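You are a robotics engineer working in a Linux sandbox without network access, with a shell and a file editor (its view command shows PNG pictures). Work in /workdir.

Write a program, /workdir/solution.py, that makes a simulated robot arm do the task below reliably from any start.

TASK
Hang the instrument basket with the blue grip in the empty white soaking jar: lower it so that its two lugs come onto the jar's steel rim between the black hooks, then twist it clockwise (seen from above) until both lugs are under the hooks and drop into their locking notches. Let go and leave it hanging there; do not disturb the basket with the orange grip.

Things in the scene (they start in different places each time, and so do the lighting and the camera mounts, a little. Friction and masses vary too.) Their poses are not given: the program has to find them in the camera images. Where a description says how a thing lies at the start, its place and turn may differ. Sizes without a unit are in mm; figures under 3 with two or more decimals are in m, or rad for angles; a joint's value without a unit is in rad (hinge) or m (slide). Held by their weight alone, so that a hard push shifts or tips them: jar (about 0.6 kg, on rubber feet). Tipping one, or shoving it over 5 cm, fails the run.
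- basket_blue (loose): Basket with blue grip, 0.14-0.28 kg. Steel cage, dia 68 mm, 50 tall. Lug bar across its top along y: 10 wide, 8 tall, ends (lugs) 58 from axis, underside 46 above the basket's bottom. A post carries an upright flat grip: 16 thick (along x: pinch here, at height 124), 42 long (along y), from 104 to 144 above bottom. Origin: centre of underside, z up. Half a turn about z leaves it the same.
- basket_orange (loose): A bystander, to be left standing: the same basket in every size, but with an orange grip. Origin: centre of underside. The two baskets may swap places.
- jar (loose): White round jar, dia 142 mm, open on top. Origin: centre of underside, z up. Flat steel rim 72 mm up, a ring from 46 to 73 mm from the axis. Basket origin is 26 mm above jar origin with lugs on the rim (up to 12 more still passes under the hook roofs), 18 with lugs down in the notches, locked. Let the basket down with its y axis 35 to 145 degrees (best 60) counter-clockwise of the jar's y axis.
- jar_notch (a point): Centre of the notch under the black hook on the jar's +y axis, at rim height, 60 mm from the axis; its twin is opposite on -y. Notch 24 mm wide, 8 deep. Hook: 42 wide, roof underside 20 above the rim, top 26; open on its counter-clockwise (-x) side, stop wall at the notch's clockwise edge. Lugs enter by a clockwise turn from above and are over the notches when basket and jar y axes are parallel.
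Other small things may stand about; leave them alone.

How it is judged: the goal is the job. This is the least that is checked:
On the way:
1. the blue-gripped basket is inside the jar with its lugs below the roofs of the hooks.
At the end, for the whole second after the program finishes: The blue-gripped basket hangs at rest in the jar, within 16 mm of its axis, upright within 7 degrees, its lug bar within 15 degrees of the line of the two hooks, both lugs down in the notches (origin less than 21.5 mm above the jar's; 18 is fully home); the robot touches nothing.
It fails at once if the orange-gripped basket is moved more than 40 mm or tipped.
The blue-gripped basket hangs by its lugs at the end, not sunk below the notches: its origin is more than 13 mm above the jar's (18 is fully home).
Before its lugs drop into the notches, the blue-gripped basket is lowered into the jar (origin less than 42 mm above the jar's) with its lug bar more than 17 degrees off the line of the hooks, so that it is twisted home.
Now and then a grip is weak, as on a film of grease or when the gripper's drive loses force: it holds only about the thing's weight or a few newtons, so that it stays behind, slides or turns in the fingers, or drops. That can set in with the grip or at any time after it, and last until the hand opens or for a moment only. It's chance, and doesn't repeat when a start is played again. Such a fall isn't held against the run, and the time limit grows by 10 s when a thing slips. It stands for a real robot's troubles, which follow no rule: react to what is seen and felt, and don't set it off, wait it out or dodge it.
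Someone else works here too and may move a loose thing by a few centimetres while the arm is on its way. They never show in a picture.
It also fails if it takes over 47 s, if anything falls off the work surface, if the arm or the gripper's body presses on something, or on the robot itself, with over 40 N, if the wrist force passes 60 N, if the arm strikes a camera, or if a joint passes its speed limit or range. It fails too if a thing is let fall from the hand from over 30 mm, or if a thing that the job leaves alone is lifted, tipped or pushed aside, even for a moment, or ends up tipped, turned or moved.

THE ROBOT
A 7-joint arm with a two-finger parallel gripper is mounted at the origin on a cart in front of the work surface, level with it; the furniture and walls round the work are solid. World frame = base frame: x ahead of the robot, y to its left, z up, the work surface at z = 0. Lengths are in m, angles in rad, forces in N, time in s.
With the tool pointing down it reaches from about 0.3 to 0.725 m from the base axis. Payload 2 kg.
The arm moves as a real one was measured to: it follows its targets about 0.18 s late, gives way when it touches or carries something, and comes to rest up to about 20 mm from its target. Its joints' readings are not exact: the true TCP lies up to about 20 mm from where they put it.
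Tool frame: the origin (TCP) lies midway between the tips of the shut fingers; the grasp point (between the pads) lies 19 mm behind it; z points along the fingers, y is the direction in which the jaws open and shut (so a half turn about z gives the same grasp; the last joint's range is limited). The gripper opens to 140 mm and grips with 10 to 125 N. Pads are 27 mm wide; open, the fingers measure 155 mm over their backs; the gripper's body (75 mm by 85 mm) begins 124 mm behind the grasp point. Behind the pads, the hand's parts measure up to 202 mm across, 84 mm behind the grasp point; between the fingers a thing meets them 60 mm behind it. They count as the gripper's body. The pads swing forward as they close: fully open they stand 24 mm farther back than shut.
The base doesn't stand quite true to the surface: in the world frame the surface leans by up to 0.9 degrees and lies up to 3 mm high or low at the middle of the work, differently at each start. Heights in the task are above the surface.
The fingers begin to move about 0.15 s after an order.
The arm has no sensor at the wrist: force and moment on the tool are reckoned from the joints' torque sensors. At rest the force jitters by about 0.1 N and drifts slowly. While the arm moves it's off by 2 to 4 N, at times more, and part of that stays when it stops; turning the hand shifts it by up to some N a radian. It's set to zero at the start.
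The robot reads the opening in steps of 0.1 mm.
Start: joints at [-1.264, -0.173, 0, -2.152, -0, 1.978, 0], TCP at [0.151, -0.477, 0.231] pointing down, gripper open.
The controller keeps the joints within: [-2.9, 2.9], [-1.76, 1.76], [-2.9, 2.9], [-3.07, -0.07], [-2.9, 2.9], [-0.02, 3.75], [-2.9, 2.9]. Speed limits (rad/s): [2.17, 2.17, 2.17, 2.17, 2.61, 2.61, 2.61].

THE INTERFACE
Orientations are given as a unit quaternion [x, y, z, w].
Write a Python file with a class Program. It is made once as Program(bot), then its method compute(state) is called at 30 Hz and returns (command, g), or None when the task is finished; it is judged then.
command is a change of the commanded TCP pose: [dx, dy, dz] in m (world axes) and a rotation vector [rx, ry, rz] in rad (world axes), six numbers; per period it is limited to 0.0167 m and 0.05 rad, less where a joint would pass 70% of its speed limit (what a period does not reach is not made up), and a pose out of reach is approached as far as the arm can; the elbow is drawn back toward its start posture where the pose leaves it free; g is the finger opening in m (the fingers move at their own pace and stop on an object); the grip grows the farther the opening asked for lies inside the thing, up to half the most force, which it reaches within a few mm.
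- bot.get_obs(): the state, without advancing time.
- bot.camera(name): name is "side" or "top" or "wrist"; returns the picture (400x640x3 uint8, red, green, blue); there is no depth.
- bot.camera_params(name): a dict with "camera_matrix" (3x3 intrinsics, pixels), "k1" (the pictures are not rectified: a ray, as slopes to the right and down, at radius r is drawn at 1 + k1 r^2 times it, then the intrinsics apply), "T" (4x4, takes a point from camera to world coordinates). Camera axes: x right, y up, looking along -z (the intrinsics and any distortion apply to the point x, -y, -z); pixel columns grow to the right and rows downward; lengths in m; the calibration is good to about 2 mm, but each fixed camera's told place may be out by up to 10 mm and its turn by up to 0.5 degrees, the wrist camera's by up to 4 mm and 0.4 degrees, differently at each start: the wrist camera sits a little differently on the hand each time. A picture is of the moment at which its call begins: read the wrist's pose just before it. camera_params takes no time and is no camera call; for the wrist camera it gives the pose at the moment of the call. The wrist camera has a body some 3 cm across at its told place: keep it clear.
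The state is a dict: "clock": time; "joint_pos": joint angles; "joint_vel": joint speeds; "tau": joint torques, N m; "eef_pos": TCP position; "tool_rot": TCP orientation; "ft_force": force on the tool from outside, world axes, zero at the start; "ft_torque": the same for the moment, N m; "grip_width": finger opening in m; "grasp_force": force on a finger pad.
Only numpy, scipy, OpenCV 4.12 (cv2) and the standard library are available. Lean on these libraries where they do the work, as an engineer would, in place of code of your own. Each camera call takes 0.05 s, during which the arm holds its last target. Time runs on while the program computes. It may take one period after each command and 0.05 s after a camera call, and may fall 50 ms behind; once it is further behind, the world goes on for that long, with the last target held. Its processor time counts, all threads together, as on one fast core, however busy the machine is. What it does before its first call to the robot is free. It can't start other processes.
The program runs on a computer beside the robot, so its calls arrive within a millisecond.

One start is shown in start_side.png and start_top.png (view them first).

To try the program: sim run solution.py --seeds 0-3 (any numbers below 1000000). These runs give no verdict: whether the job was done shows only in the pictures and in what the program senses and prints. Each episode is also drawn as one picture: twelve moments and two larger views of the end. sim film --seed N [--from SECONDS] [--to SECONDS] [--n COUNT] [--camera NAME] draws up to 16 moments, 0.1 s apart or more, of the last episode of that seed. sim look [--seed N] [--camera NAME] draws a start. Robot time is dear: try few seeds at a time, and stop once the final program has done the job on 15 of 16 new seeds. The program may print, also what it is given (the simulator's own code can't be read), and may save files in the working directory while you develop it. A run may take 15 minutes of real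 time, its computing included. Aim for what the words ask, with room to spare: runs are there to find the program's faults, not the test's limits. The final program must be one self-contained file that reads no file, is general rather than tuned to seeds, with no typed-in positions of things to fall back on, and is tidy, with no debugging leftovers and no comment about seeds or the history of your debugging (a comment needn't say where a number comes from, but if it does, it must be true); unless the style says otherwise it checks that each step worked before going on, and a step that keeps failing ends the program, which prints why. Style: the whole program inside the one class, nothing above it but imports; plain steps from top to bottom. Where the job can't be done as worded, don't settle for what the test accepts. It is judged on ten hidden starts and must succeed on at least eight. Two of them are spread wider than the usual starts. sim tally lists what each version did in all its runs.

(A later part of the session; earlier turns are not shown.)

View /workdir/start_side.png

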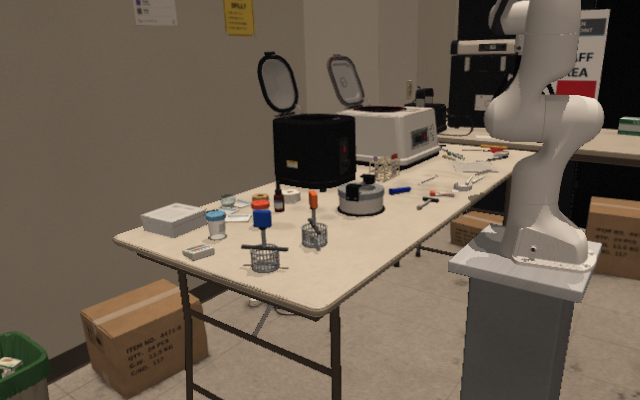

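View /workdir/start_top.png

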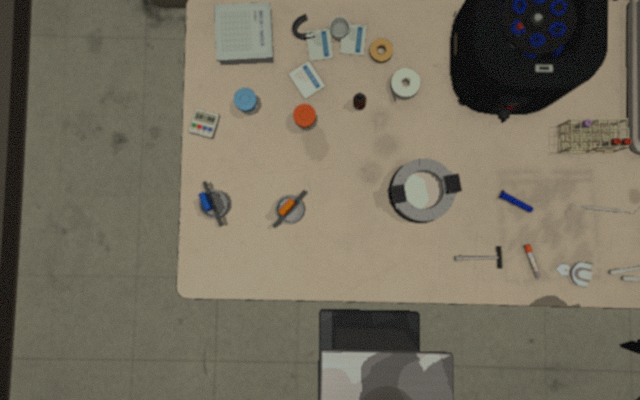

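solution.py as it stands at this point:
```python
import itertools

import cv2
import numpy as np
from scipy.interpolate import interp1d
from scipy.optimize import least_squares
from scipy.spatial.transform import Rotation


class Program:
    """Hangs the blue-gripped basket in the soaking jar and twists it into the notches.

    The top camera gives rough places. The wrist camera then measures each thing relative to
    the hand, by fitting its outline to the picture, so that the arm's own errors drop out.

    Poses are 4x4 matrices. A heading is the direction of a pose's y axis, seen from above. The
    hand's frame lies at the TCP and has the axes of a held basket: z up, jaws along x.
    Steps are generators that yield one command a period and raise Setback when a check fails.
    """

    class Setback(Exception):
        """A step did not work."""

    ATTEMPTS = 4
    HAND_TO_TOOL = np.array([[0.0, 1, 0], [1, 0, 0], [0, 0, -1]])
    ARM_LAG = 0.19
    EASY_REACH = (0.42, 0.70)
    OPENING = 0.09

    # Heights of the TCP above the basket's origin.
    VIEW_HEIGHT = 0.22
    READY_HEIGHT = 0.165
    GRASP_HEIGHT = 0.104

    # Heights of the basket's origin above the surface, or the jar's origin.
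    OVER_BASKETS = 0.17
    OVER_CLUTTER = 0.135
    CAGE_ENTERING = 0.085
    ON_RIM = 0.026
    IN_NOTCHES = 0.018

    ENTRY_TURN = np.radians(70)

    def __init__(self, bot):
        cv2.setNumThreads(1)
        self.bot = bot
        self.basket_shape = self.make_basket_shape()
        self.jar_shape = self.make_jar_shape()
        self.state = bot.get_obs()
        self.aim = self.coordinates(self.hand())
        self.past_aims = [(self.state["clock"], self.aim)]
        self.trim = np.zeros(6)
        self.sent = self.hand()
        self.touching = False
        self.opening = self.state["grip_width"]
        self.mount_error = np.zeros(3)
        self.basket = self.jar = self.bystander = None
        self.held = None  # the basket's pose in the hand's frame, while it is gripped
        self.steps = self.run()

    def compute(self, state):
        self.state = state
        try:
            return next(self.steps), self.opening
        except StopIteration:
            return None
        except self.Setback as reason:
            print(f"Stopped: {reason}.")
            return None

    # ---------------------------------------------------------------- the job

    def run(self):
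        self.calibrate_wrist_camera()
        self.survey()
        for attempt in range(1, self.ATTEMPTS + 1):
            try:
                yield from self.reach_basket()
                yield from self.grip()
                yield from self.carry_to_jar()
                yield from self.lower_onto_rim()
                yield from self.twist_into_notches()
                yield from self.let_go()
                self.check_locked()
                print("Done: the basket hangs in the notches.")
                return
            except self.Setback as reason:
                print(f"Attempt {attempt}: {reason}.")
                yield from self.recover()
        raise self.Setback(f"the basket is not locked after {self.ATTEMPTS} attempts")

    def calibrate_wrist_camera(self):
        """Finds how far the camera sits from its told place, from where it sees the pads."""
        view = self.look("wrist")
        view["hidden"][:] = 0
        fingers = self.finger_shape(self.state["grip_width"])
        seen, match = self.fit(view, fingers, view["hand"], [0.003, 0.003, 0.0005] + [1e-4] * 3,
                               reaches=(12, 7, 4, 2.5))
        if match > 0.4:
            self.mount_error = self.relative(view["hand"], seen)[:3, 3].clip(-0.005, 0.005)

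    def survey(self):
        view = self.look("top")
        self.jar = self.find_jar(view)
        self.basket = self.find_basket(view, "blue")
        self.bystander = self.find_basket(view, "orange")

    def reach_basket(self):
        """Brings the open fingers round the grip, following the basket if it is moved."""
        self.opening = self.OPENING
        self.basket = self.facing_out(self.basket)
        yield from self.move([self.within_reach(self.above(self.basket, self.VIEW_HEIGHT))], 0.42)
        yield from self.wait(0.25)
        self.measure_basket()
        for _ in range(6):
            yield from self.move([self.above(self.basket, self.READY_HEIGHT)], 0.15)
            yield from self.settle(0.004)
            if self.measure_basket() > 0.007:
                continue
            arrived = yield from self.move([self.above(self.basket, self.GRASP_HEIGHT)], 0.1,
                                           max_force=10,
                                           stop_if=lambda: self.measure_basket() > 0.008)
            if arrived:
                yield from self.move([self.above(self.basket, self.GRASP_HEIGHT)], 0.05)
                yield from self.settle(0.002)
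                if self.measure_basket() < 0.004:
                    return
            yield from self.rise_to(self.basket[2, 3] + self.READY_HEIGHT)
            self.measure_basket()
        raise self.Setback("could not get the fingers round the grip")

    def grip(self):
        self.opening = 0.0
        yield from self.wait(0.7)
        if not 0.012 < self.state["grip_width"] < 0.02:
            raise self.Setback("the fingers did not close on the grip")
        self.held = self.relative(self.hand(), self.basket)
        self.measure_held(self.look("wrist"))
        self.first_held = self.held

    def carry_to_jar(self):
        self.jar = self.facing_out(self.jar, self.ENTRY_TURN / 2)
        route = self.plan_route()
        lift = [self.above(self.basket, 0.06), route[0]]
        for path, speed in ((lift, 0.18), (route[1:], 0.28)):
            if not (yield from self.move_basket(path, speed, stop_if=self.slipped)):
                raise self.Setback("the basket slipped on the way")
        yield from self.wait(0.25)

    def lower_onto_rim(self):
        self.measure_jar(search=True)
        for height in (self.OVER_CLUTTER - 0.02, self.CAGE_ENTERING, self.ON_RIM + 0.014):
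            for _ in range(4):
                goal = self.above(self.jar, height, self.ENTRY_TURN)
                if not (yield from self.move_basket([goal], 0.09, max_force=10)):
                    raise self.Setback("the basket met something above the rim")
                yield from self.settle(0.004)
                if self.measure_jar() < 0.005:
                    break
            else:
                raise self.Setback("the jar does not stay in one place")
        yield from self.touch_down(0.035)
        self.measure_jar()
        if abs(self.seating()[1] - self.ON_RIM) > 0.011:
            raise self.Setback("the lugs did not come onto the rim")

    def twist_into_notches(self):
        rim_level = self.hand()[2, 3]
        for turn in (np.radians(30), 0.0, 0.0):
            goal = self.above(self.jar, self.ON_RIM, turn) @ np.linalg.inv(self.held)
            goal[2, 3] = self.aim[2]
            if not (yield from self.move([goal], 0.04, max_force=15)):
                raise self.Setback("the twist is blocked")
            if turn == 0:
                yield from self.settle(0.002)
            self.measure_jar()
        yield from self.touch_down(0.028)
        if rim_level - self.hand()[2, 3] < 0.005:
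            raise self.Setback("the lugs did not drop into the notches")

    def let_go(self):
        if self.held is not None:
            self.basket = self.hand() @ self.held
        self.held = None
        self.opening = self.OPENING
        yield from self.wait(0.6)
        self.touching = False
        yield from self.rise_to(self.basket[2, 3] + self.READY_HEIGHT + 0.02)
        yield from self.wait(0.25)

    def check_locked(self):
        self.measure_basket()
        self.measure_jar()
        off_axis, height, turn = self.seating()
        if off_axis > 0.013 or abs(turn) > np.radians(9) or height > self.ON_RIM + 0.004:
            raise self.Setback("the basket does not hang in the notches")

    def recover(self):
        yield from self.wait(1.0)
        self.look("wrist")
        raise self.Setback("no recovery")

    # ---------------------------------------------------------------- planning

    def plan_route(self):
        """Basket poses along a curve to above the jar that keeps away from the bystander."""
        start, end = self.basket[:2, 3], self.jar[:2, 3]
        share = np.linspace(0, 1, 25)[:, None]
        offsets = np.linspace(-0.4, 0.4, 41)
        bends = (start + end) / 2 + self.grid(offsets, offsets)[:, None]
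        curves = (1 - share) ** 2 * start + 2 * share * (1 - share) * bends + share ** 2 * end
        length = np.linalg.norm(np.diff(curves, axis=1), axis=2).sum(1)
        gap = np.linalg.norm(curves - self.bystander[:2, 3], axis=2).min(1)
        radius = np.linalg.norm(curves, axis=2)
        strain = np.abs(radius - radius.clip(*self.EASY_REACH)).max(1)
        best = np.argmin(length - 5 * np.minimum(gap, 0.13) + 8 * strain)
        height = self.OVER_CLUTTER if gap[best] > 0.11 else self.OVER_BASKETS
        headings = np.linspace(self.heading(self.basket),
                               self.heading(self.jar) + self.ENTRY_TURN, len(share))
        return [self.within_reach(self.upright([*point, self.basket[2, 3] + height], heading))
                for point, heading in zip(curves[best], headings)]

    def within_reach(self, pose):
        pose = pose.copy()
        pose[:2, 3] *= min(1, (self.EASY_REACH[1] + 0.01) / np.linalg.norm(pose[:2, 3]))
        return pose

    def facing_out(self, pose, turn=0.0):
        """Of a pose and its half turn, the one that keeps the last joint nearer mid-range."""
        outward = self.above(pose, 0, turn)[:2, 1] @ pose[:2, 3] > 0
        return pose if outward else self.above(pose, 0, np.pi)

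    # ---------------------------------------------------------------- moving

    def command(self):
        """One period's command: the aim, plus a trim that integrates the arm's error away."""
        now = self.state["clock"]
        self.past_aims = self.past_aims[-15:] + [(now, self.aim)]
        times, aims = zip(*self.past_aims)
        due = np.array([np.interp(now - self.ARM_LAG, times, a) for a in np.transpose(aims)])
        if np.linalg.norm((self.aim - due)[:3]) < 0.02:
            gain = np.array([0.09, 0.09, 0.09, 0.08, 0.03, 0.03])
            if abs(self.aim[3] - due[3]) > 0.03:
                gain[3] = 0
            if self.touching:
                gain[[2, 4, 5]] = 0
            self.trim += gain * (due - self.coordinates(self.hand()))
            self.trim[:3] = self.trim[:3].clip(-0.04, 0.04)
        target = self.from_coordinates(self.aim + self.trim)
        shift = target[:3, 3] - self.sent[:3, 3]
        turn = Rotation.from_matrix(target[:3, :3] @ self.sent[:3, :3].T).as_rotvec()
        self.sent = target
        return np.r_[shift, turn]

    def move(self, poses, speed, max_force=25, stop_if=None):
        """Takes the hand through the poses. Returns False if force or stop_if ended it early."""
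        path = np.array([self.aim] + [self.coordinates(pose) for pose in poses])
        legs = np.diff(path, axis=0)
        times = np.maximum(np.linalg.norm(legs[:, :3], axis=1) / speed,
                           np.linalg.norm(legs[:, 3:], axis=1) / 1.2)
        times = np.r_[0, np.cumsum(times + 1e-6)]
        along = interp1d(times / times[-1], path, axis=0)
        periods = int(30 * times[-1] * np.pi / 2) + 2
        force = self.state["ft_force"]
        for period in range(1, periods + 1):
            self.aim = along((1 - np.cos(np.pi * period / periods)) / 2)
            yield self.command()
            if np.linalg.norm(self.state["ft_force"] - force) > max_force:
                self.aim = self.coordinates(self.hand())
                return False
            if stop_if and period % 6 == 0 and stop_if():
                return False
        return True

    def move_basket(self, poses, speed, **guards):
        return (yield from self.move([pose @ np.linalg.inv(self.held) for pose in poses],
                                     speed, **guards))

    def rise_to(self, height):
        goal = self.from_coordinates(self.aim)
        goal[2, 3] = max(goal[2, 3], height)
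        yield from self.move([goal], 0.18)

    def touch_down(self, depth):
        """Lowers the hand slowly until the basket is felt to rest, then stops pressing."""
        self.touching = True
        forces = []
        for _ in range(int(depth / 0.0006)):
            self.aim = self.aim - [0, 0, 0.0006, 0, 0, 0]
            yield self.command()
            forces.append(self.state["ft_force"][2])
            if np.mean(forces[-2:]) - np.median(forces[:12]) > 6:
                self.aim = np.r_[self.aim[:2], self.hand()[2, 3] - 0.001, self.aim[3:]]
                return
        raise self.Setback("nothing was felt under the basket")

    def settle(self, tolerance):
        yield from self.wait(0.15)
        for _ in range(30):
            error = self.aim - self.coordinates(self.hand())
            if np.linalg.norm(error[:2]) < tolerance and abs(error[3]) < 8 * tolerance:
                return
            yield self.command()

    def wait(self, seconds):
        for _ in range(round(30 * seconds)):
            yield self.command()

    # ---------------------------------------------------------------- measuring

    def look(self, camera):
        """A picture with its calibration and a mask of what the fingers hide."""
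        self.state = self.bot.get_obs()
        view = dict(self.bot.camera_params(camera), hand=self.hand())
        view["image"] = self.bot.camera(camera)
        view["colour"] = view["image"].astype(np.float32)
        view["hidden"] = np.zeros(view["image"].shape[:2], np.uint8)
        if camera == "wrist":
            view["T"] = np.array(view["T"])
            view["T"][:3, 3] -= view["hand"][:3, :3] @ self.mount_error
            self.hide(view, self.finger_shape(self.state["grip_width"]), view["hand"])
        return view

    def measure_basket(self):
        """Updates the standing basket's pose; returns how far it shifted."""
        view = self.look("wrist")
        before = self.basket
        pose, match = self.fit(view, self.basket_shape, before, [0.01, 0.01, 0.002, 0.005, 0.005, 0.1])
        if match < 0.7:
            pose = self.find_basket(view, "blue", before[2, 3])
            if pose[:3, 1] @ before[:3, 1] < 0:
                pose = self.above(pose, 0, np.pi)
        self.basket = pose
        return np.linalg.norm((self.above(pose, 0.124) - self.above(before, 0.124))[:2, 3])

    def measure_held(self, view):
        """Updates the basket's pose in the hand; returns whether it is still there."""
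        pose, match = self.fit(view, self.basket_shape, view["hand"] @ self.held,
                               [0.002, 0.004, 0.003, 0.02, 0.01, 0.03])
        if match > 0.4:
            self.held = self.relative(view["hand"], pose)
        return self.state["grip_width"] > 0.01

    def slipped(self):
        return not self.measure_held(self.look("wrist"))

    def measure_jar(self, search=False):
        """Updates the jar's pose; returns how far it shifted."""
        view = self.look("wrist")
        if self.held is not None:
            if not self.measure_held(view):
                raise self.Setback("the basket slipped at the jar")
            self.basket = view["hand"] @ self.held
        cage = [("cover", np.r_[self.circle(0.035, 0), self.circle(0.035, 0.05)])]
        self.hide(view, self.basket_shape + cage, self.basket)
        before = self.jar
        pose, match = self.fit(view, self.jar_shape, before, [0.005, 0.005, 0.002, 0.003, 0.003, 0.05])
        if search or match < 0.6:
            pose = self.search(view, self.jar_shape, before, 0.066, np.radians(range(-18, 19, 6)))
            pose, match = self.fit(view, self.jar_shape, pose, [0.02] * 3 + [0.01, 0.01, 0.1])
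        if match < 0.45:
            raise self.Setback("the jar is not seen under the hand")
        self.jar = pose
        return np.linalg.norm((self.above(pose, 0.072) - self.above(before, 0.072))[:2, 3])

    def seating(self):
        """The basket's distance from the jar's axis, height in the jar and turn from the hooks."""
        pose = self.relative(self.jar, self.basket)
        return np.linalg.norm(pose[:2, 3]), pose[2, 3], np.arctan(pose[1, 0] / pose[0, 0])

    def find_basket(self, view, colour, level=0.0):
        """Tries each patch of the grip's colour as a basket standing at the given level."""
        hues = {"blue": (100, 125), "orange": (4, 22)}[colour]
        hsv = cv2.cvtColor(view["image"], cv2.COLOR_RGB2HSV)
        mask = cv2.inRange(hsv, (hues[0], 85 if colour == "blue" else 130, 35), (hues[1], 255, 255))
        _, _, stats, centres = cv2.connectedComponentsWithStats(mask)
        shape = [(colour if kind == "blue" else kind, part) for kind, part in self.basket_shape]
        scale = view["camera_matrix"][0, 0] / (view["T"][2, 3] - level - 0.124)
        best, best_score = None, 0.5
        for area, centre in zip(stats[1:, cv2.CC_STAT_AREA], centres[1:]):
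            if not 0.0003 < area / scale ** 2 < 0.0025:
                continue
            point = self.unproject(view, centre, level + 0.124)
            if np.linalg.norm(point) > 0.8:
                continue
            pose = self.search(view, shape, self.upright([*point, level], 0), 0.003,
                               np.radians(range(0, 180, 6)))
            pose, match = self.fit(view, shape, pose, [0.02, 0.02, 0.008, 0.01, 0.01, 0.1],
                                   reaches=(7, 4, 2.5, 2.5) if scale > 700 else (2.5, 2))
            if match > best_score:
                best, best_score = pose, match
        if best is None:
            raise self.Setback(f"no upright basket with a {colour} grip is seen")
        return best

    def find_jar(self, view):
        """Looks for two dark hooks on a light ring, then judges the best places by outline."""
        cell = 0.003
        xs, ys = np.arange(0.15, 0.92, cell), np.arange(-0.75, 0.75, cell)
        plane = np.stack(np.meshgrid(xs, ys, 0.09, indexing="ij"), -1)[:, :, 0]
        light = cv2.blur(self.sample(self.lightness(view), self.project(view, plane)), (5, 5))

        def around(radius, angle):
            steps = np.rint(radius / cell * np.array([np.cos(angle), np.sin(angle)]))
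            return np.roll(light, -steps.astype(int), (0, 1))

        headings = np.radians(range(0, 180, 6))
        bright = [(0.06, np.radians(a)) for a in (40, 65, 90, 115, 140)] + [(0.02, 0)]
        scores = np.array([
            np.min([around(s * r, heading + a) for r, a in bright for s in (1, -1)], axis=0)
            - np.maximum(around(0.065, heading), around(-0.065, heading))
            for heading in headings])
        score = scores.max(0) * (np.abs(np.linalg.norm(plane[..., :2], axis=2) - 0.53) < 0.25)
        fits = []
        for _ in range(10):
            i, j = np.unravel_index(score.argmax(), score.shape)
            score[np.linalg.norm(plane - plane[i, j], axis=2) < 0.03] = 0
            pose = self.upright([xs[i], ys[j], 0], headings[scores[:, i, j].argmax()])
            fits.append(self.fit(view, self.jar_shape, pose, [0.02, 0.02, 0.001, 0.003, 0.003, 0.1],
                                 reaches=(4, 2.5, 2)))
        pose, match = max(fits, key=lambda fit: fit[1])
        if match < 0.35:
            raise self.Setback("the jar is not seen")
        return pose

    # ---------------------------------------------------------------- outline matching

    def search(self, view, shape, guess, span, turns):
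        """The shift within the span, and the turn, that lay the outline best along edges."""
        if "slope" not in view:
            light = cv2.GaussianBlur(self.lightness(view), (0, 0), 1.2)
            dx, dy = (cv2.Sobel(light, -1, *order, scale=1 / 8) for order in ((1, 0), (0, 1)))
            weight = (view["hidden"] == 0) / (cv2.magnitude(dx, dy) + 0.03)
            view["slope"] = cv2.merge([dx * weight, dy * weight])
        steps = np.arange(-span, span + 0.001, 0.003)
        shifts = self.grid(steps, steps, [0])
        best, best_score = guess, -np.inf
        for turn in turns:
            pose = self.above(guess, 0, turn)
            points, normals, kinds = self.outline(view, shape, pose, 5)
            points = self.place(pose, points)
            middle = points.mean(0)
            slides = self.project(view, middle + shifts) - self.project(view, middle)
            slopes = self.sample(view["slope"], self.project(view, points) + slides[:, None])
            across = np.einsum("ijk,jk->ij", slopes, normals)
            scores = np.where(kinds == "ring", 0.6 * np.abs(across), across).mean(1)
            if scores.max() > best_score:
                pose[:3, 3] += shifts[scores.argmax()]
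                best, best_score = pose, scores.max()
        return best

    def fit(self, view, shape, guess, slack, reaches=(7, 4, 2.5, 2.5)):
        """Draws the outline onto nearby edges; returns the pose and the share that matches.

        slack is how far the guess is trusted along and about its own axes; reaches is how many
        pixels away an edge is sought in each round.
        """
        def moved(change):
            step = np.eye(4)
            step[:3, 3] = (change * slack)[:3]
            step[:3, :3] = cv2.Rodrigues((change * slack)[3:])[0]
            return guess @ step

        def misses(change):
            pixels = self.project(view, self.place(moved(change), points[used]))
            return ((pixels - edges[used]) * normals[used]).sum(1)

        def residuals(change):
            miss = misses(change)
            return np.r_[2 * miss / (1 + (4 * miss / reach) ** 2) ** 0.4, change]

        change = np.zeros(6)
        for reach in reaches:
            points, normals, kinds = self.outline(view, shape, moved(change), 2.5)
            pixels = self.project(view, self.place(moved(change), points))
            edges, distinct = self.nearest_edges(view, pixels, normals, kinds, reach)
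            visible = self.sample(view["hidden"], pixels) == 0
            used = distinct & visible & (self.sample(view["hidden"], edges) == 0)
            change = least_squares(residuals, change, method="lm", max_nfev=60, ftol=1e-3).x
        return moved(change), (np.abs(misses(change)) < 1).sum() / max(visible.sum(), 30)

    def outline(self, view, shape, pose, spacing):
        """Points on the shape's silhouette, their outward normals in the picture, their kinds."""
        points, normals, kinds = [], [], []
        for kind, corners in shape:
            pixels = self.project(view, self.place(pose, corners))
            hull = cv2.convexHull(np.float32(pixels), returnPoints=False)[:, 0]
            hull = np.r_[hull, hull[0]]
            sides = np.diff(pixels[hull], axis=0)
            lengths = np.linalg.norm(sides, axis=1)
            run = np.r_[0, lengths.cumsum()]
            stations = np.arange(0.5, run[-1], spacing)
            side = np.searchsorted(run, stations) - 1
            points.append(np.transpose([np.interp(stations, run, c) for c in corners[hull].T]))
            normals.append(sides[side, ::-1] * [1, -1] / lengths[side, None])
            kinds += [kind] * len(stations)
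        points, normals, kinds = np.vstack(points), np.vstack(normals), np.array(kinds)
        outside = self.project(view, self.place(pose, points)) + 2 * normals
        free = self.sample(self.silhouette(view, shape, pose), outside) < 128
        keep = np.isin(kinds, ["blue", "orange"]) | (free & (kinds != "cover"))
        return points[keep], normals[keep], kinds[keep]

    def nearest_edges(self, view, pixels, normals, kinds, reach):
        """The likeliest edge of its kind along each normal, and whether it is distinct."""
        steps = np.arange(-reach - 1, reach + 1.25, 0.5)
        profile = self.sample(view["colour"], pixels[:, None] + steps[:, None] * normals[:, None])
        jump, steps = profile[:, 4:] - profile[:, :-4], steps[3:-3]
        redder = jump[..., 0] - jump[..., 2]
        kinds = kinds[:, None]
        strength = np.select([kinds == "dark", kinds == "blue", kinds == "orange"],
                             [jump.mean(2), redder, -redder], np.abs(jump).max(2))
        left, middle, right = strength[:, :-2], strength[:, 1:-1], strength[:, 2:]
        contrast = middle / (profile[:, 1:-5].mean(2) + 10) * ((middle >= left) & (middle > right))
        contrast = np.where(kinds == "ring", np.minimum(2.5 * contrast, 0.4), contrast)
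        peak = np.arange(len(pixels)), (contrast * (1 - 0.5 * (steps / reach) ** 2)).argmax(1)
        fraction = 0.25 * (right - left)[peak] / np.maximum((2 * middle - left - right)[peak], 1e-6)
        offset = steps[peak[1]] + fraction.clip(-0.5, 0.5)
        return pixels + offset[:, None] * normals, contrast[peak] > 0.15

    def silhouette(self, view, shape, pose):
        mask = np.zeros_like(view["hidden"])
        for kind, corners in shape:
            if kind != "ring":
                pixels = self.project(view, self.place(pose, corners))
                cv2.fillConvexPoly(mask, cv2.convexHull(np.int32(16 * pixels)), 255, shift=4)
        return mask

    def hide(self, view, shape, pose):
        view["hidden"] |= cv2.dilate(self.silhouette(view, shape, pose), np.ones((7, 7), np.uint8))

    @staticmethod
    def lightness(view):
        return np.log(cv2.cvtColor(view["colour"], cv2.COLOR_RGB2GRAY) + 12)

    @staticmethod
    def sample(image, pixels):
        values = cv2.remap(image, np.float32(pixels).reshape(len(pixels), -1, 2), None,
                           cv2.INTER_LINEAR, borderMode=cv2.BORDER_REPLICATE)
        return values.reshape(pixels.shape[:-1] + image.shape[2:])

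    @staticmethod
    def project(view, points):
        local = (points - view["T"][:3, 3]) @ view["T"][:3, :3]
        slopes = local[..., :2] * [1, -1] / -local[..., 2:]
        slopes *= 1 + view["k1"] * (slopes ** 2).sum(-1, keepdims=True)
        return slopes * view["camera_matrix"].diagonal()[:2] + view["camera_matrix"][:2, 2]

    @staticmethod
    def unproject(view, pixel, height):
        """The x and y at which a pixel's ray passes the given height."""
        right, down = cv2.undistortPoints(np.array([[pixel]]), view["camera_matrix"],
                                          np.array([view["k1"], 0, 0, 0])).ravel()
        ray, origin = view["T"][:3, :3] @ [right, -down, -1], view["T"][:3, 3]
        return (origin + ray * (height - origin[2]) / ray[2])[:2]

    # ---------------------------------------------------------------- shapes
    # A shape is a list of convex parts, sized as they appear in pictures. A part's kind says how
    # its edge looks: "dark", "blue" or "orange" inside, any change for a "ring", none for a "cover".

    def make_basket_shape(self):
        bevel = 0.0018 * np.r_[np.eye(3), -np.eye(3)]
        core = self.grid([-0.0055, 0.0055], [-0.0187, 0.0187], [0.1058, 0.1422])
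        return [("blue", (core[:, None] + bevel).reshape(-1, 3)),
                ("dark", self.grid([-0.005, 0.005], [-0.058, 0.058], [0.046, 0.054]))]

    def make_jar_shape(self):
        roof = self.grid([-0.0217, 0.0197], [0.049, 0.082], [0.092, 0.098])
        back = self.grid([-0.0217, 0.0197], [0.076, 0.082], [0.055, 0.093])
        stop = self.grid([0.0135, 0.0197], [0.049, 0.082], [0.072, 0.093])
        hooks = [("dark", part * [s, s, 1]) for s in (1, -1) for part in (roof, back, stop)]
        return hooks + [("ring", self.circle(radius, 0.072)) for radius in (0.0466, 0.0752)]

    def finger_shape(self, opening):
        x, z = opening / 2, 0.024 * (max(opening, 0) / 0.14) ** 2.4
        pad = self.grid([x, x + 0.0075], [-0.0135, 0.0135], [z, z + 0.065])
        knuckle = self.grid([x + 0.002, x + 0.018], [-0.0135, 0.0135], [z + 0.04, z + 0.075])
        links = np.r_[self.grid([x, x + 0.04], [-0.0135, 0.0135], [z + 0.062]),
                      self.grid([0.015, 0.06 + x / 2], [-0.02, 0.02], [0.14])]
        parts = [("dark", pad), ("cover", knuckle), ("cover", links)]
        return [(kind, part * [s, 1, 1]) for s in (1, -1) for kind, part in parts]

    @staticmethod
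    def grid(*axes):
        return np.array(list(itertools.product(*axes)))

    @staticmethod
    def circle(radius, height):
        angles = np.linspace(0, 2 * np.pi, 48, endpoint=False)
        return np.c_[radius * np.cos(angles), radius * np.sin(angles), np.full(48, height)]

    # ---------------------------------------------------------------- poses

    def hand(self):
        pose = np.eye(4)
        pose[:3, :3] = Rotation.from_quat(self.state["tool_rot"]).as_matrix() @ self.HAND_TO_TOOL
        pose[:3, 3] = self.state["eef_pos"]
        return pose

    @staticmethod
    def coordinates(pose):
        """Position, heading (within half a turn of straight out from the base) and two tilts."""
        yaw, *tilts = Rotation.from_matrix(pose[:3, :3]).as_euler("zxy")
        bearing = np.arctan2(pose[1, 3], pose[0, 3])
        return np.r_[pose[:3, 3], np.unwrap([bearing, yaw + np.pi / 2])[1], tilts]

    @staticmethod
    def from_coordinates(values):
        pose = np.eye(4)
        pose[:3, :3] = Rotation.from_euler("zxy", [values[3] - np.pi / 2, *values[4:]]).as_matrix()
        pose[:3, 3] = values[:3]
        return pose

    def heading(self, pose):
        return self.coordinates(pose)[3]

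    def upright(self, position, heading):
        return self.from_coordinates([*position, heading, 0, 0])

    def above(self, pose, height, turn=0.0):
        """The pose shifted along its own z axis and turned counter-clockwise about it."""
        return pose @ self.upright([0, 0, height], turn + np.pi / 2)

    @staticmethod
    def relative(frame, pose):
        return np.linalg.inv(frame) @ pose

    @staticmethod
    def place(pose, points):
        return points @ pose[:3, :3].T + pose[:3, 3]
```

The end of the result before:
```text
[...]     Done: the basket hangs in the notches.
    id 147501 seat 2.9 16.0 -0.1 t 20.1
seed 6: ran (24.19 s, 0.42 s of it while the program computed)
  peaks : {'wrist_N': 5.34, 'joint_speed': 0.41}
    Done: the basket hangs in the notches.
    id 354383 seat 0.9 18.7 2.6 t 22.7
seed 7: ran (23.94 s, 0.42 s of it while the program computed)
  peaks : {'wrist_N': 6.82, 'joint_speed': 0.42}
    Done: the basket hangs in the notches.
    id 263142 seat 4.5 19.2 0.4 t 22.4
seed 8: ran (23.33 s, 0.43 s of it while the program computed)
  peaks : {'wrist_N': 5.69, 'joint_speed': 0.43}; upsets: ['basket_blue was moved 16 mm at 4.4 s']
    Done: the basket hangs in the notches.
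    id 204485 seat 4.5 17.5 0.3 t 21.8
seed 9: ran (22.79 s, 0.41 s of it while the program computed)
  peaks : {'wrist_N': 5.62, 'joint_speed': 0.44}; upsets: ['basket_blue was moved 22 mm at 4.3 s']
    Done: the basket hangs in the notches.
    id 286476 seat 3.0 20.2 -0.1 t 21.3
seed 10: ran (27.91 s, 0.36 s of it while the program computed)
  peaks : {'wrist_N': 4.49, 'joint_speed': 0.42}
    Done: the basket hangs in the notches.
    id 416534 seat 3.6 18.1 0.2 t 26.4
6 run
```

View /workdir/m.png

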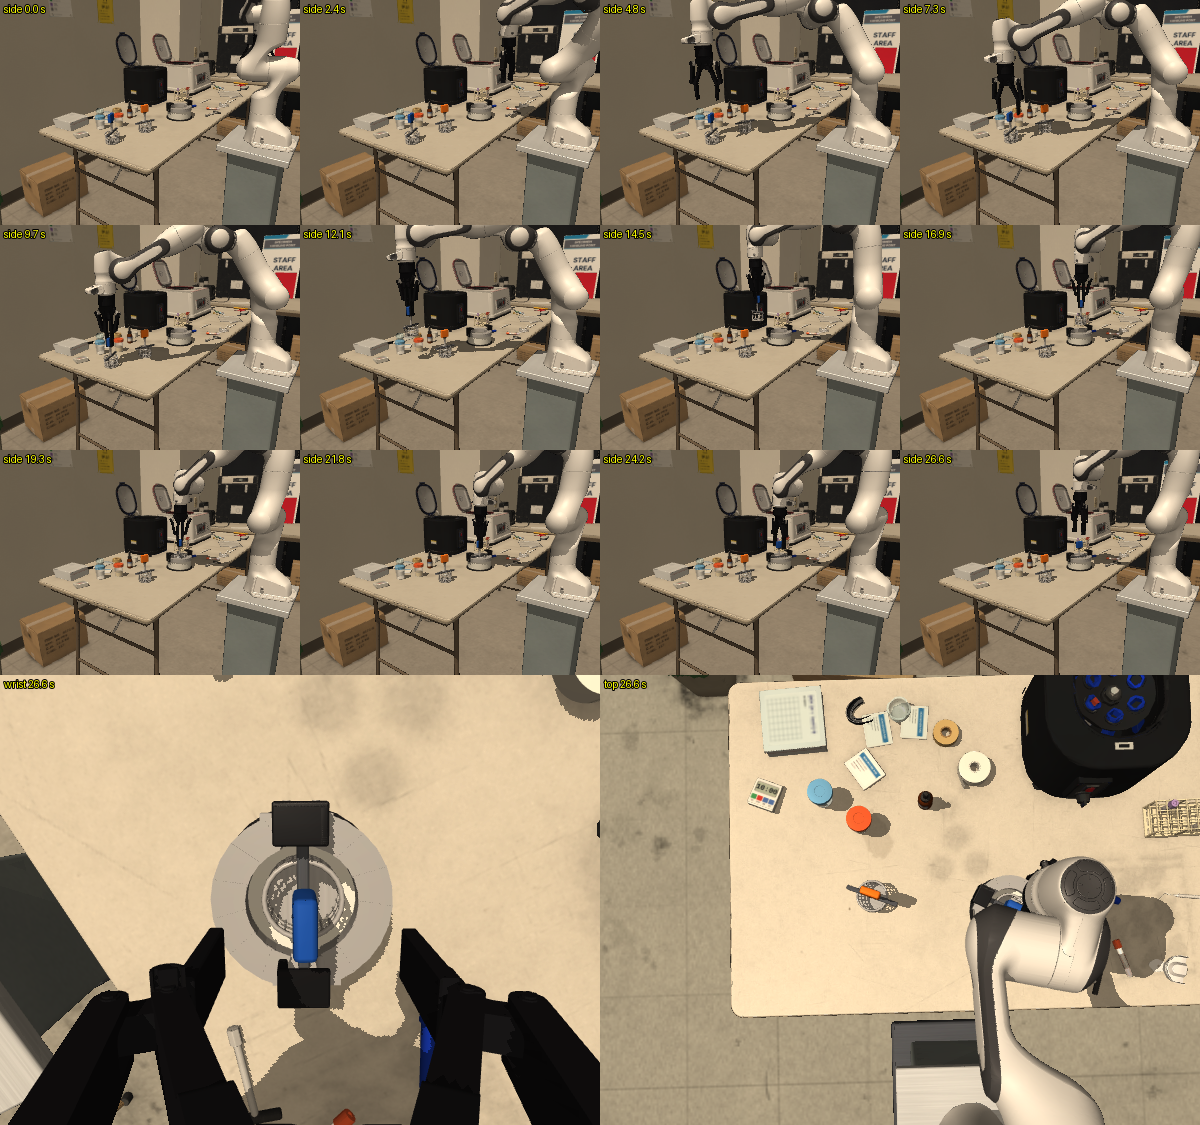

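```bash
cd /workdir; cp solution.py v1.py; cat > ed.py <<'E'
import re
s=open('solution.py').read()
def put(name,new):
    global s
    m=re.search(r'    def %s\(.*?\n(?=\n    (def |@|# ---))'%name,s,re.S); assert m,name
    s=s[:m.start()]+new.strip('\n')+'\n'+s[m.end():]
def sub(a,b):
    global s
    assert s.count(a)==1,(a,s.count(a)); s=s.replace(a,b)
def save(): open('solution.py','w').write(s)
E
python3 - <<'E'
from ed import *
sub("""        self.basket = self.jar = self.bystander = None
        self.held = None  # the basket's pose in the hand's frame, while it is gripped
""","""        self.basket = self.jar = self.bystander = None
        self.clearance = None  # of a point on the surface, from the nearest thing or edge
        self.stand = None  # where the basket last stood on the surface
        self.held = None  # the basket's pose in the hand's frame, while it is gripped
        self.first_held = None  # the same, as it was when the fingers closed
""")
sub("import interp1d\n","import RegularGridInterpolator, interp1d\n")
sub("ATTEMPTS = 4","ATTEMPTS = 4")
put('run','''
    def run(self):
        self.calibrate_wrist_camera()
        self.survey()
        for attempt in range(1, self.ATTEMPTS + 1):
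            try:
                if self.held is None:
                    yield from self.reach_basket()
                    yield from self.grip()
                if not self.under_hooks():
                    yield from self.carry_to_jar()
                    yield from self.lower_onto_rim()
                yield from self.twist_into_notches()
                yield from self.let_go()
            except self.Setback as reason:
                print(f"Attempt {attempt}: {reason}.")
                yield from self.recover()
            if self.held is None and self.seen_locked():
                print("Done: the basket hangs in the notches.")
                return
        if self.held is not None:
            yield from self.put_down()
            yield from self.let_go()
        raise self.Setback(f"the basket is not locked after {self.ATTEMPTS} attempts")
''')
sub('''        self.basket = self.find_basket(view, "blue")
        self.bystander = self.find_basket(view, "orange")
''','''        self.basket = self.best_of(self.basket_fits(view, "blue", 0), 0.5, "the blue-gripped basket")
        self.bystander = self.best_of(self.basket_fits(view, "orange", 0), 0.3, "the other basket")
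        self.clearance = self.map_clearance(view)
''')
sub('''        yield from self.move([self.within_reach(self.above(self.basket, self.VIEW_HEIGHT))], 0.42)
''','''        yield from self.move(self.arc_to(self.above(self.basket, self.VIEW_HEIGHT)), 0.45)
''')
put('grip','''
    def grip(self):
        self.opening = 0.0
        yield from self.wait(0.7)
        if not 0.012 < self.state["grip_width"] < 0.02 or self.state["grasp_force"] < self.FIRM:
            raise self.Setback("the fingers did not close firmly on the grip")
        if self.seating()[0] > 0.1:
            self.stand = self.basket[:3, 3]
        self.held = self.relative(self.hand(), self.basket)
        self.measure_held(self.look("wrist"))
        self.first_held = self.held
''')
sub("    OPENING = 0.09\n","    OPENING = 0.09\n    FIRM = 20  # least pad force of a sound grip, N\n")
put('carry_to_jar','''
    def carry_to_jar(self):
        def losing_grip():
            self.measure_held(self.look("wrist"))
            return self.slipped() and self.seating()[0] > 0.05

        self.jar = self.facing_out(self.jar, self.ENTRY_TURN / 2)
        route = self.plan_route()
        halfway_up = self.basket.copy()
        halfway_up[2, 3] = (self.basket[2, 3] + route[0][2, 3]) / 2
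        for path, speed in (([halfway_up, route[0]], 0.18), (route[1:], 0.3)):
            if not (yield from self.move_basket(path, speed, stop_if=losing_grip)):
                raise self.Setback("the basket slipped or caught on something on the way")
        yield from self.wait(0.25)
''')
put('lower_onto_rim','''
    def lower_onto_rim(self):
        self.measure_jar(search=True)
        for height in (self.OVER_HOOKS, self.CAGE_ENTERING, self.ON_RIM + 0.014):
            for _ in range(4):
                goal = self.above(self.jar, height, self.ENTRY_TURN)
                if not (yield from self.move_basket([goal], 0.09, max_force=10)):
                    raise self.Setback("the basket met something above the rim")
                yield from self.settle(0.004)
                self.measure_jar()
                if self.seating()[0] < 0.007:
                    break
            else:
                raise self.Setback("the basket does not line up with the jar")
        felt = yield from self.touch_down(0.035)
        self.measure_jar()
        if not felt or abs(self.seating()[1] - self.ON_RIM) > 0.012:
            raise self.Setback("the lugs were not felt on the rim")
''')
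put('twist_into_notches','''
    def twist_into_notches(self):
        self.touching = True
        self.jar = self.facing_like(self.jar, self.basket)
        rim_level = self.hand()[2, 3]
        for turn in (min(self.seating()[2], np.radians(30)), 0.0, 0.0):
            goal = self.above(self.jar, self.ON_RIM, turn) @ np.linalg.inv(self.held)
            goal[2, 3] = self.aim[2]
            if not (yield from self.move([goal], 0.04, max_force=15)):
                raise self.Setback("the twist is blocked")
            if turn == 0:
                yield from self.settle(0.002)
            self.measure_jar()
        felt = yield from self.touch_down(0.028)
        if not felt or rim_level - self.hand()[2, 3] < 0.005:
            raise self.Setback("the lugs were not felt to drop into the notches")
''')
put('let_go','''
    def let_go(self):
        self.held = None
        self.opening = self.OPENING
        yield from self.wait(0.6)
        self.touching = False
        yield from self.rise_to(self.basket[2, 3] + self.READY_HEIGHT + 0.02)
        yield from self.wait(0.25)
''')
put('check_locked','''
    def seen_locked(self):
        """Finds the loose basket and tells whether it hangs in the notches."""
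        self.measure_basket(anywhere=True)
        if self.seating()[0] > 0.05:
            return False
        self.measure_jar()
        off_axis, height, turn = self.seating()
        return off_axis < 0.013 and abs(turn) < np.radians(9) and abs(height - self.IN_NOTCHES) < 0.007
''')
put('recover','''
    def recover(self):
        """Rests the basket and lets go of it, unless it is still held well and free to move."""
        try:
            if self.held is not None:
                self.measure_held(self.look("wrist"))
                off_axis, height, _ = self.seating()
                if off_axis < 0.015 and height < self.ON_RIM + 0.012:
                    yield from self.touch_down(0.012)
                elif self.slipped():
                    yield from self.put_down()
                else:
                    return
        except self.Setback as reason:
            print(f"While recovering: {reason}.")
        yield from self.let_go()

    def put_down(self):
        """Stands the held basket on the nearest clear spot of the surface."""
        here, heading = self.basket[:3, 3], self.heading(self.basket)
        spot = self.clear_spot(here[:2])
        if np.linalg.norm(spot - here[:2]) > 0.03:
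            height = max(here[2], self.stand[2] + self.OVER_HOOKS)
            yield from self.move_basket([self.upright([*point, height], heading)
                                         for point in (here[:2], spot)], 0.25)
        for gap, speed in ((0.045, 0.2), (0.01, 0.08)):
            height = min(here[2], self.stand[2] + gap)
            yield from self.move_basket([self.upright([*spot, height], heading)], speed, max_force=12)
            self.measure_held(self.look("wrist"))
        yield from self.touch_down(0.03)
        self.measure_held(self.look("wrist"))
''')
sub('''        self.clearance = self.map_clearance(view)
''','''        self.stand = self.basket[:3, 3]
        self.clearance = self.map_clearance(view)
''')
put('plan_route','''
    def arc_to(self, pose):
        """Hand poses that swing round the base to the pose, or as near as is easily reached."""
        start, end = self.aim, self.coordinates(self.within_reach(pose))
        path = np.linspace(start, end, 12)
        radius = np.linalg.norm(path[:, :2], axis=1, keepdims=True)
        path[:, :2] *= (1 + np.linspace(radius[0], radius[-1], len(path)) / radius) / 2
        return [self.from_coordinates(values) for values in path[1:]]

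    def plan_route(self):
        """Basket poses along a curve to above the jar, round the bystander, over clear surface."""
        start, end = self.basket[:2, 3], self.jar[:2, 3]
        share = np.linspace(0, 1, 25)[:, None]
        offsets = np.linspace(-0.4, 0.4, 41)
        bends = (start + end) / 2 + self.grid(offsets, offsets)[:, None]
        curves = (1 - share) ** 2 * start + 2 * share * (1 - share) * bends + share ** 2 * end
        legs = np.linalg.norm(np.diff(curves, axis=1), axis=2)
        crowding = (1 - self.clearance(curves[:, 1:]) / 0.08).clip(0)
        gap = np.linalg.norm(curves - self.bystander[:2, 3], axis=2).min(1)
        radius = np.linalg.norm(curves, axis=2)
        strain = np.abs(radius - radius.clip(*self.EASY_REACH)).max(1)
        best = np.argmin((legs * (1 + 2 * crowding)).sum(1) - 6 * gap.clip(0, 0.13) + 8 * strain)
        height = self.stand[2] + (self.OVER_CLUTTER if gap[best] > 0.115 else self.OVER_BASKETS)
        headings = np.linspace(self.heading(self.basket),
                               self.heading(self.jar) + self.ENTRY_TURN, len(share))
        return [self.within_reach(self.upright([*point, height], heading))
                for point, heading in zip(curves[best], headings)]

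    def clear_spot(self, near):
        offsets = np.linspace(-0.25, 0.25, 51)
        spots = near + self.grid(offsets, offsets)
        radius = np.linalg.norm(spots, axis=1)
        way = np.linalg.norm(np.linspace(near, spots, 8) - self.bystander[:2, 3], axis=2)
        clear = ((self.clearance(spots) > 0.085) & (radius == radius.clip(*self.EASY_REACH))
                 & (way.min(0) >= np.minimum(way[0], 0.11)))
        spots = np.vstack([spots[clear], self.stand[:2]])
        return spots[np.linalg.norm(spots - near, axis=1).argmin()]
''')
sub("EASY_REACH = (0.42, 0.70)","EASY_REACH = (0.40, 0.70)")
sub("    CAGE_ENTERING =","    OVER_HOOKS = 0.115\n    CAGE_ENTERING =")
sub('''        return pose if outward else self.above(pose, 0, np.pi)
''','''        return pose if outward else self.above(pose, 0, np.pi)

    def facing_like(self, pose, other):
        """Of a pose and its half turn, the one that heads more like the other."""
        return pose if pose[:3, 1] @ other[:3, 1] > 0 else self.above(pose, 0, np.pi)
''')
put('touch_down','''
    def touch_down(self, depth):
        """Lowers the hand slowly by up to depth; returns whether the basket was felt to rest."""
        self.touching = True
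        forces, felt = [], False
        while not felt and len(forces) * 0.0006 < depth:
            self.aim = self.aim - [0, 0, 0.0006, 0, 0, 0]
            yield self.command()
            forces.append(self.state["ft_force"][2])
            felt = np.mean(forces[-2:]) - np.median(forces[:12]) > 6
        self.aim = np.r_[self.aim[:2], self.hand()[2, 3] - 0.001, self.aim[3:]]
        return felt
''')
sub("        periods = int(30 * times[-1] * np.pi / 2) + 2\n","""        gentle = 1.8 * np.sqrt(np.linalg.norm(legs[:, :3], axis=1).sum())
        periods = int(30 * max(times[-1] * np.pi / 2, gentle)) + 2
""")
sub("        goal[2, 3] = max(goal[2, 3], height)\n","        goal[2, 3] = max(goal[2, 3], min(height, self.OVER_BASKETS + self.GRASP_HEIGHT))\n")
put('measure_basket','''
    def measure_basket(self, anywhere=False):
        """Updates the loose basket's pose; returns how far its grip shifted.

        With anywhere, it is also sought on the surface, in the jar and on the jar.
        """
        view = self.look("wrist")
        before = self.basket
        fits = [self.fit(view, self.basket_shape, before, [0.01, 0.01, 0.002, 0.005, 0.005, 0.1])]
        if fits[0][1] < 0.85:
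            levels = [before[2, 3]]
            if anywhere:
                levels += [self.stand[2], self.jar[2, 3] + self.ON_RIM, self.jar[2, 3] + 0.06]
            fits += [fit for level in levels for fit in self.basket_fits(view, "blue", level)]
        if max(match for _, match in fits) < 0.7:
            fits += [self.fit(view, self.basket_shape, pose, [0.03, 0.03, 0.008, 0.2, 0.2, 0.2],
                              reaches=(18, 10, 6, 4, 2.5)) for pose, _ in fits]
        self.basket = self.facing_like(self.best_of(fits, 0.55, "the standing basket"), before)
        return np.linalg.norm((self.above(self.basket, 0.124) - self.above(before, 0.124))[:2, 3])
''')
put('measure_held','''
    def measure_held(self, view):
        """Updates the basket's pose in the hand."""
        if self.state["grip_width"] < 0.01:
            self.held = None
            raise self.Setback("the basket has left the fingers")
        guess = view["hand"] @ self.held
        fits = [self.fit(view, self.basket_shape, guess, [0.002, 0.004, 0.003, 0.02, 0.01, 0.03])]
        if fits[0][1] < 0.92:
            fits.append(self.fit(view, self.basket_shape, guess, [0.002, 0.03, 0.015, 0.2, 0.01, 0.05],
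                                 reaches=(20, 10, 4, 2.5)))
        if max(match for _, match in fits) > 0.45:
            guess = self.best_of(fits, 0, "the held basket")
        self.basket, self.held = guess, self.relative(view["hand"], guess)
''')
put('slipped','''
    def slipped(self):
        """Whether the grip has gone weak, or the basket has slid or turned in the fingers."""
        change = self.relative(self.above(self.first_held, 0.124), self.above(self.held, 0.124))
        return (self.state["grasp_force"] < self.FIRM or np.linalg.norm(change[:3, 3]) > 0.009
                or Rotation.from_matrix(change[:3, :3]).magnitude() > np.radians(6))
''')
put('measure_jar','''
    def measure_jar(self, search=False):
        """Updates the jar's pose, and that of the basket if it is held."""
        view = self.look("wrist")
        if self.held is not None:
            self.measure_held(view)
        cage = [("cover", np.r_[self.circle(0.035, 0), self.circle(0.035, 0.05)])]
        self.hide(view, self.basket_shape + cage, self.basket)
        fits = [self.fit(view, self.jar_shape, self.jar, [0.005, 0.005, 0.002, 0.003, 0.003, 0.05])]
        if search or fits[0][1] < 0.6:
            pose = self.search(view, self.jar_shape, self.jar, 0.066, np.radians(range(-18, 19, 6)))
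            fits.append(self.fit(view, self.jar_shape, pose, [0.02] * 3 + [0.01, 0.01, 0.1]))
        self.jar = self.best_of(fits, 0.45, "the jar under the hand")
''')
put('seating','''
    def seating(self):
        """The basket's distance from the jar's axis, height in the jar and turn from the hooks."""
        pose = self.relative(self.jar, self.basket)
        return np.linalg.norm(pose[:2, 3]), pose[2, 3], np.arctan(pose[1, 0] / pose[0, 0])

    def under_hooks(self):
        off_axis, height, turn = self.seating()
        return off_axis < 0.02 and height < self.ON_RIM + 0.014 and -20 < np.degrees(turn) < 42

    def best_of(self, fits, least_match, name):
        """The pose that matches best; the first is kept unless another is clearly better."""
        matches = np.array([match for _, match in fits])
        if not (matches > least_match).any():
            raise self.Setback(f"{name} is not seen")
        matches[0] += 0.04
        return fits[matches.argmax()][0]
''')
put('find_basket','''
    def basket_fits(self, view, colour, level):
        """Fits a basket standing at the given level to each patch of the grip's colour."""
        bounds = {"blue": ((100, 85, 35), (125, 255, 255)), "orange": ((4, 130, 35), (22, 255, 255))}
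        mask = cv2.inRange(cv2.cvtColor(view["image"], cv2.COLOR_RGB2HSV), *bounds[colour])
        _, _, stats, centres = cv2.connectedComponentsWithStats(mask)
        shape = [(colour if kind == "blue" else kind, part) for kind, part in self.basket_shape]
        scale = view["camera_matrix"][0, 0] / (view["T"][2, 3] - level - 0.124)
        fits = []
        for area, centre in zip(stats[1:, cv2.CC_STAT_AREA], centres[1:]):
            if not 0.0003 < area / scale ** 2 < 0.0025:
                continue
            point = self.unproject(view, centre, level + 0.124)
            if np.linalg.norm(point) > 0.8:
                continue
            pose = self.search(view, shape, self.upright([*point, level], 0), 0.003,
                               np.radians(range(0, 180, 6)))
            fits.append(self.fit(view, shape, pose, [0.02, 0.02, 0.008, 0.01, 0.01, 0.1],
                                 reaches=(7, 4, 2.5, 2.5) if scale > 700 else (2.5, 2)))
        return fits
''')
sub('''        cell = 0.003
        xs, ys = np.arange(0.15, 0.92, cell), np.arange(-0.75, 0.75, cell)
        plane = np.stack(np.meshgrid(xs, ys, 0.09, indexing="ij"), -1)[:, :, 0]
''','''        plane = self.plane(0.09)
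''')
sub("radius / cell","radius / self.CELL")
sub("[xs[i], ys[j], 0]","[*plane[i, j, :2], 0]")
sub("    OPENING = 0.09\n","    CELL = 0.003  # of maps of the workspace\n    OPENING = 0.09\n")
sub('''        pose, match = max(fits, key=lambda fit: fit[1])
        if match < 0.35:
            raise self.Setback("the jar is not seen")
        return pose
''','''        return self.best_of(fits, 0.35, "the jar")

    def map_clearance(self, view):
        """Takes the evenly coloured area round the jar, and the basket's own place, as clear."""
        plane = self.plane(0.0)
        colour = cv2.GaussianBlur(self.sample(view["colour"], self.project(view, plane)), (0, 0), 0.8)
        contrast = cv2.morphologyEx(np.log(colour + 12), cv2.MORPH_GRADIENT, np.ones((3, 3)))
        _, areas = cv2.connectedComponents(np.uint8(contrast.max(2) < 0.11), connectivity=4)
        by_jar = areas[np.linalg.norm(plane - self.jar[:3, 3], axis=2) < 0.18]
        clear = areas == np.bincount(by_jar)[1:].argmax() + 1
        clear |= np.linalg.norm(plane - self.stand, axis=2) < 0.07
        distance = cv2.distanceTransform(cv2.medianBlur(np.uint8(clear), 5), cv2.DIST_L2, 5)
        return RegularGridInterpolator((plane[:, 0, 0], plane[0, :, 1]),
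                                       distance.astype(float) * self.CELL,
                                       bounds_error=False, fill_value=0)

    def plane(self, height):
        xs, ys = np.arange(0.15, 0.92, self.CELL), np.arange(-0.75, 0.75, self.CELL)
        return np.stack(np.meshgrid(xs, ys, height, indexing="ij"), -1)[:, :, 0]
''')
save()
E
cat > t4.py <<'E'
import pickle,cv2,numpy as np,time,sys
from solution import Program
out=[]
for sd in range(2,11):
    log,views,fits=pickle.load(open(f'd/s{sd}.pkl','rb'))
    class B:
        def get_obs(s): return log[0][0]
        def camera_params(s,n): return {k:views[1][k] for k in('T','k1','camera_matrix')}
        def camera(s,n): return views[1]['image']
    p=Program(B());p.survey();p.jar=p.facing_out(p.jar,.6);t=time.time();r=p.plan_route();print(time.time()-t,r[0][2,3]);v=views[1]
    pl=p.plane(0);im=p.sample(v['image'],p.project(v,pl))[...,::-1].copy();c=p.clearance(pl[...,:2]);im[c<.001,2]=200;im[c>.085,1]=230
    for T in r: cv2.circle(im,(int((T[1,3]+.75)/.003),int((T[0,3]-.15)/.003)),2,(255,0,0),-1)
    out.append(im[::-1,::-1])
cv2.imwrite('m.png',np.vstack([np.hstack(out[i*3:i*3+3]) for i in range(3)]))
E
python3 t4.py
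```

View /workdir/m.png

```text
0.014074325561523438 0.13196099877056885
0.007348060607910156 0.13399380158732982
0.007241725921630859 0.13298858428278168
0.008158683776855469 0.13114062359494327
0.0074427127838134766 0.13219315325661968
0.007958412170410156 0.168048484723314
0.008895397186279297 0.16493060475569166
0.008694887161254883 0.13162607477048324
0.00757598876953125 0.13385892915481698
```

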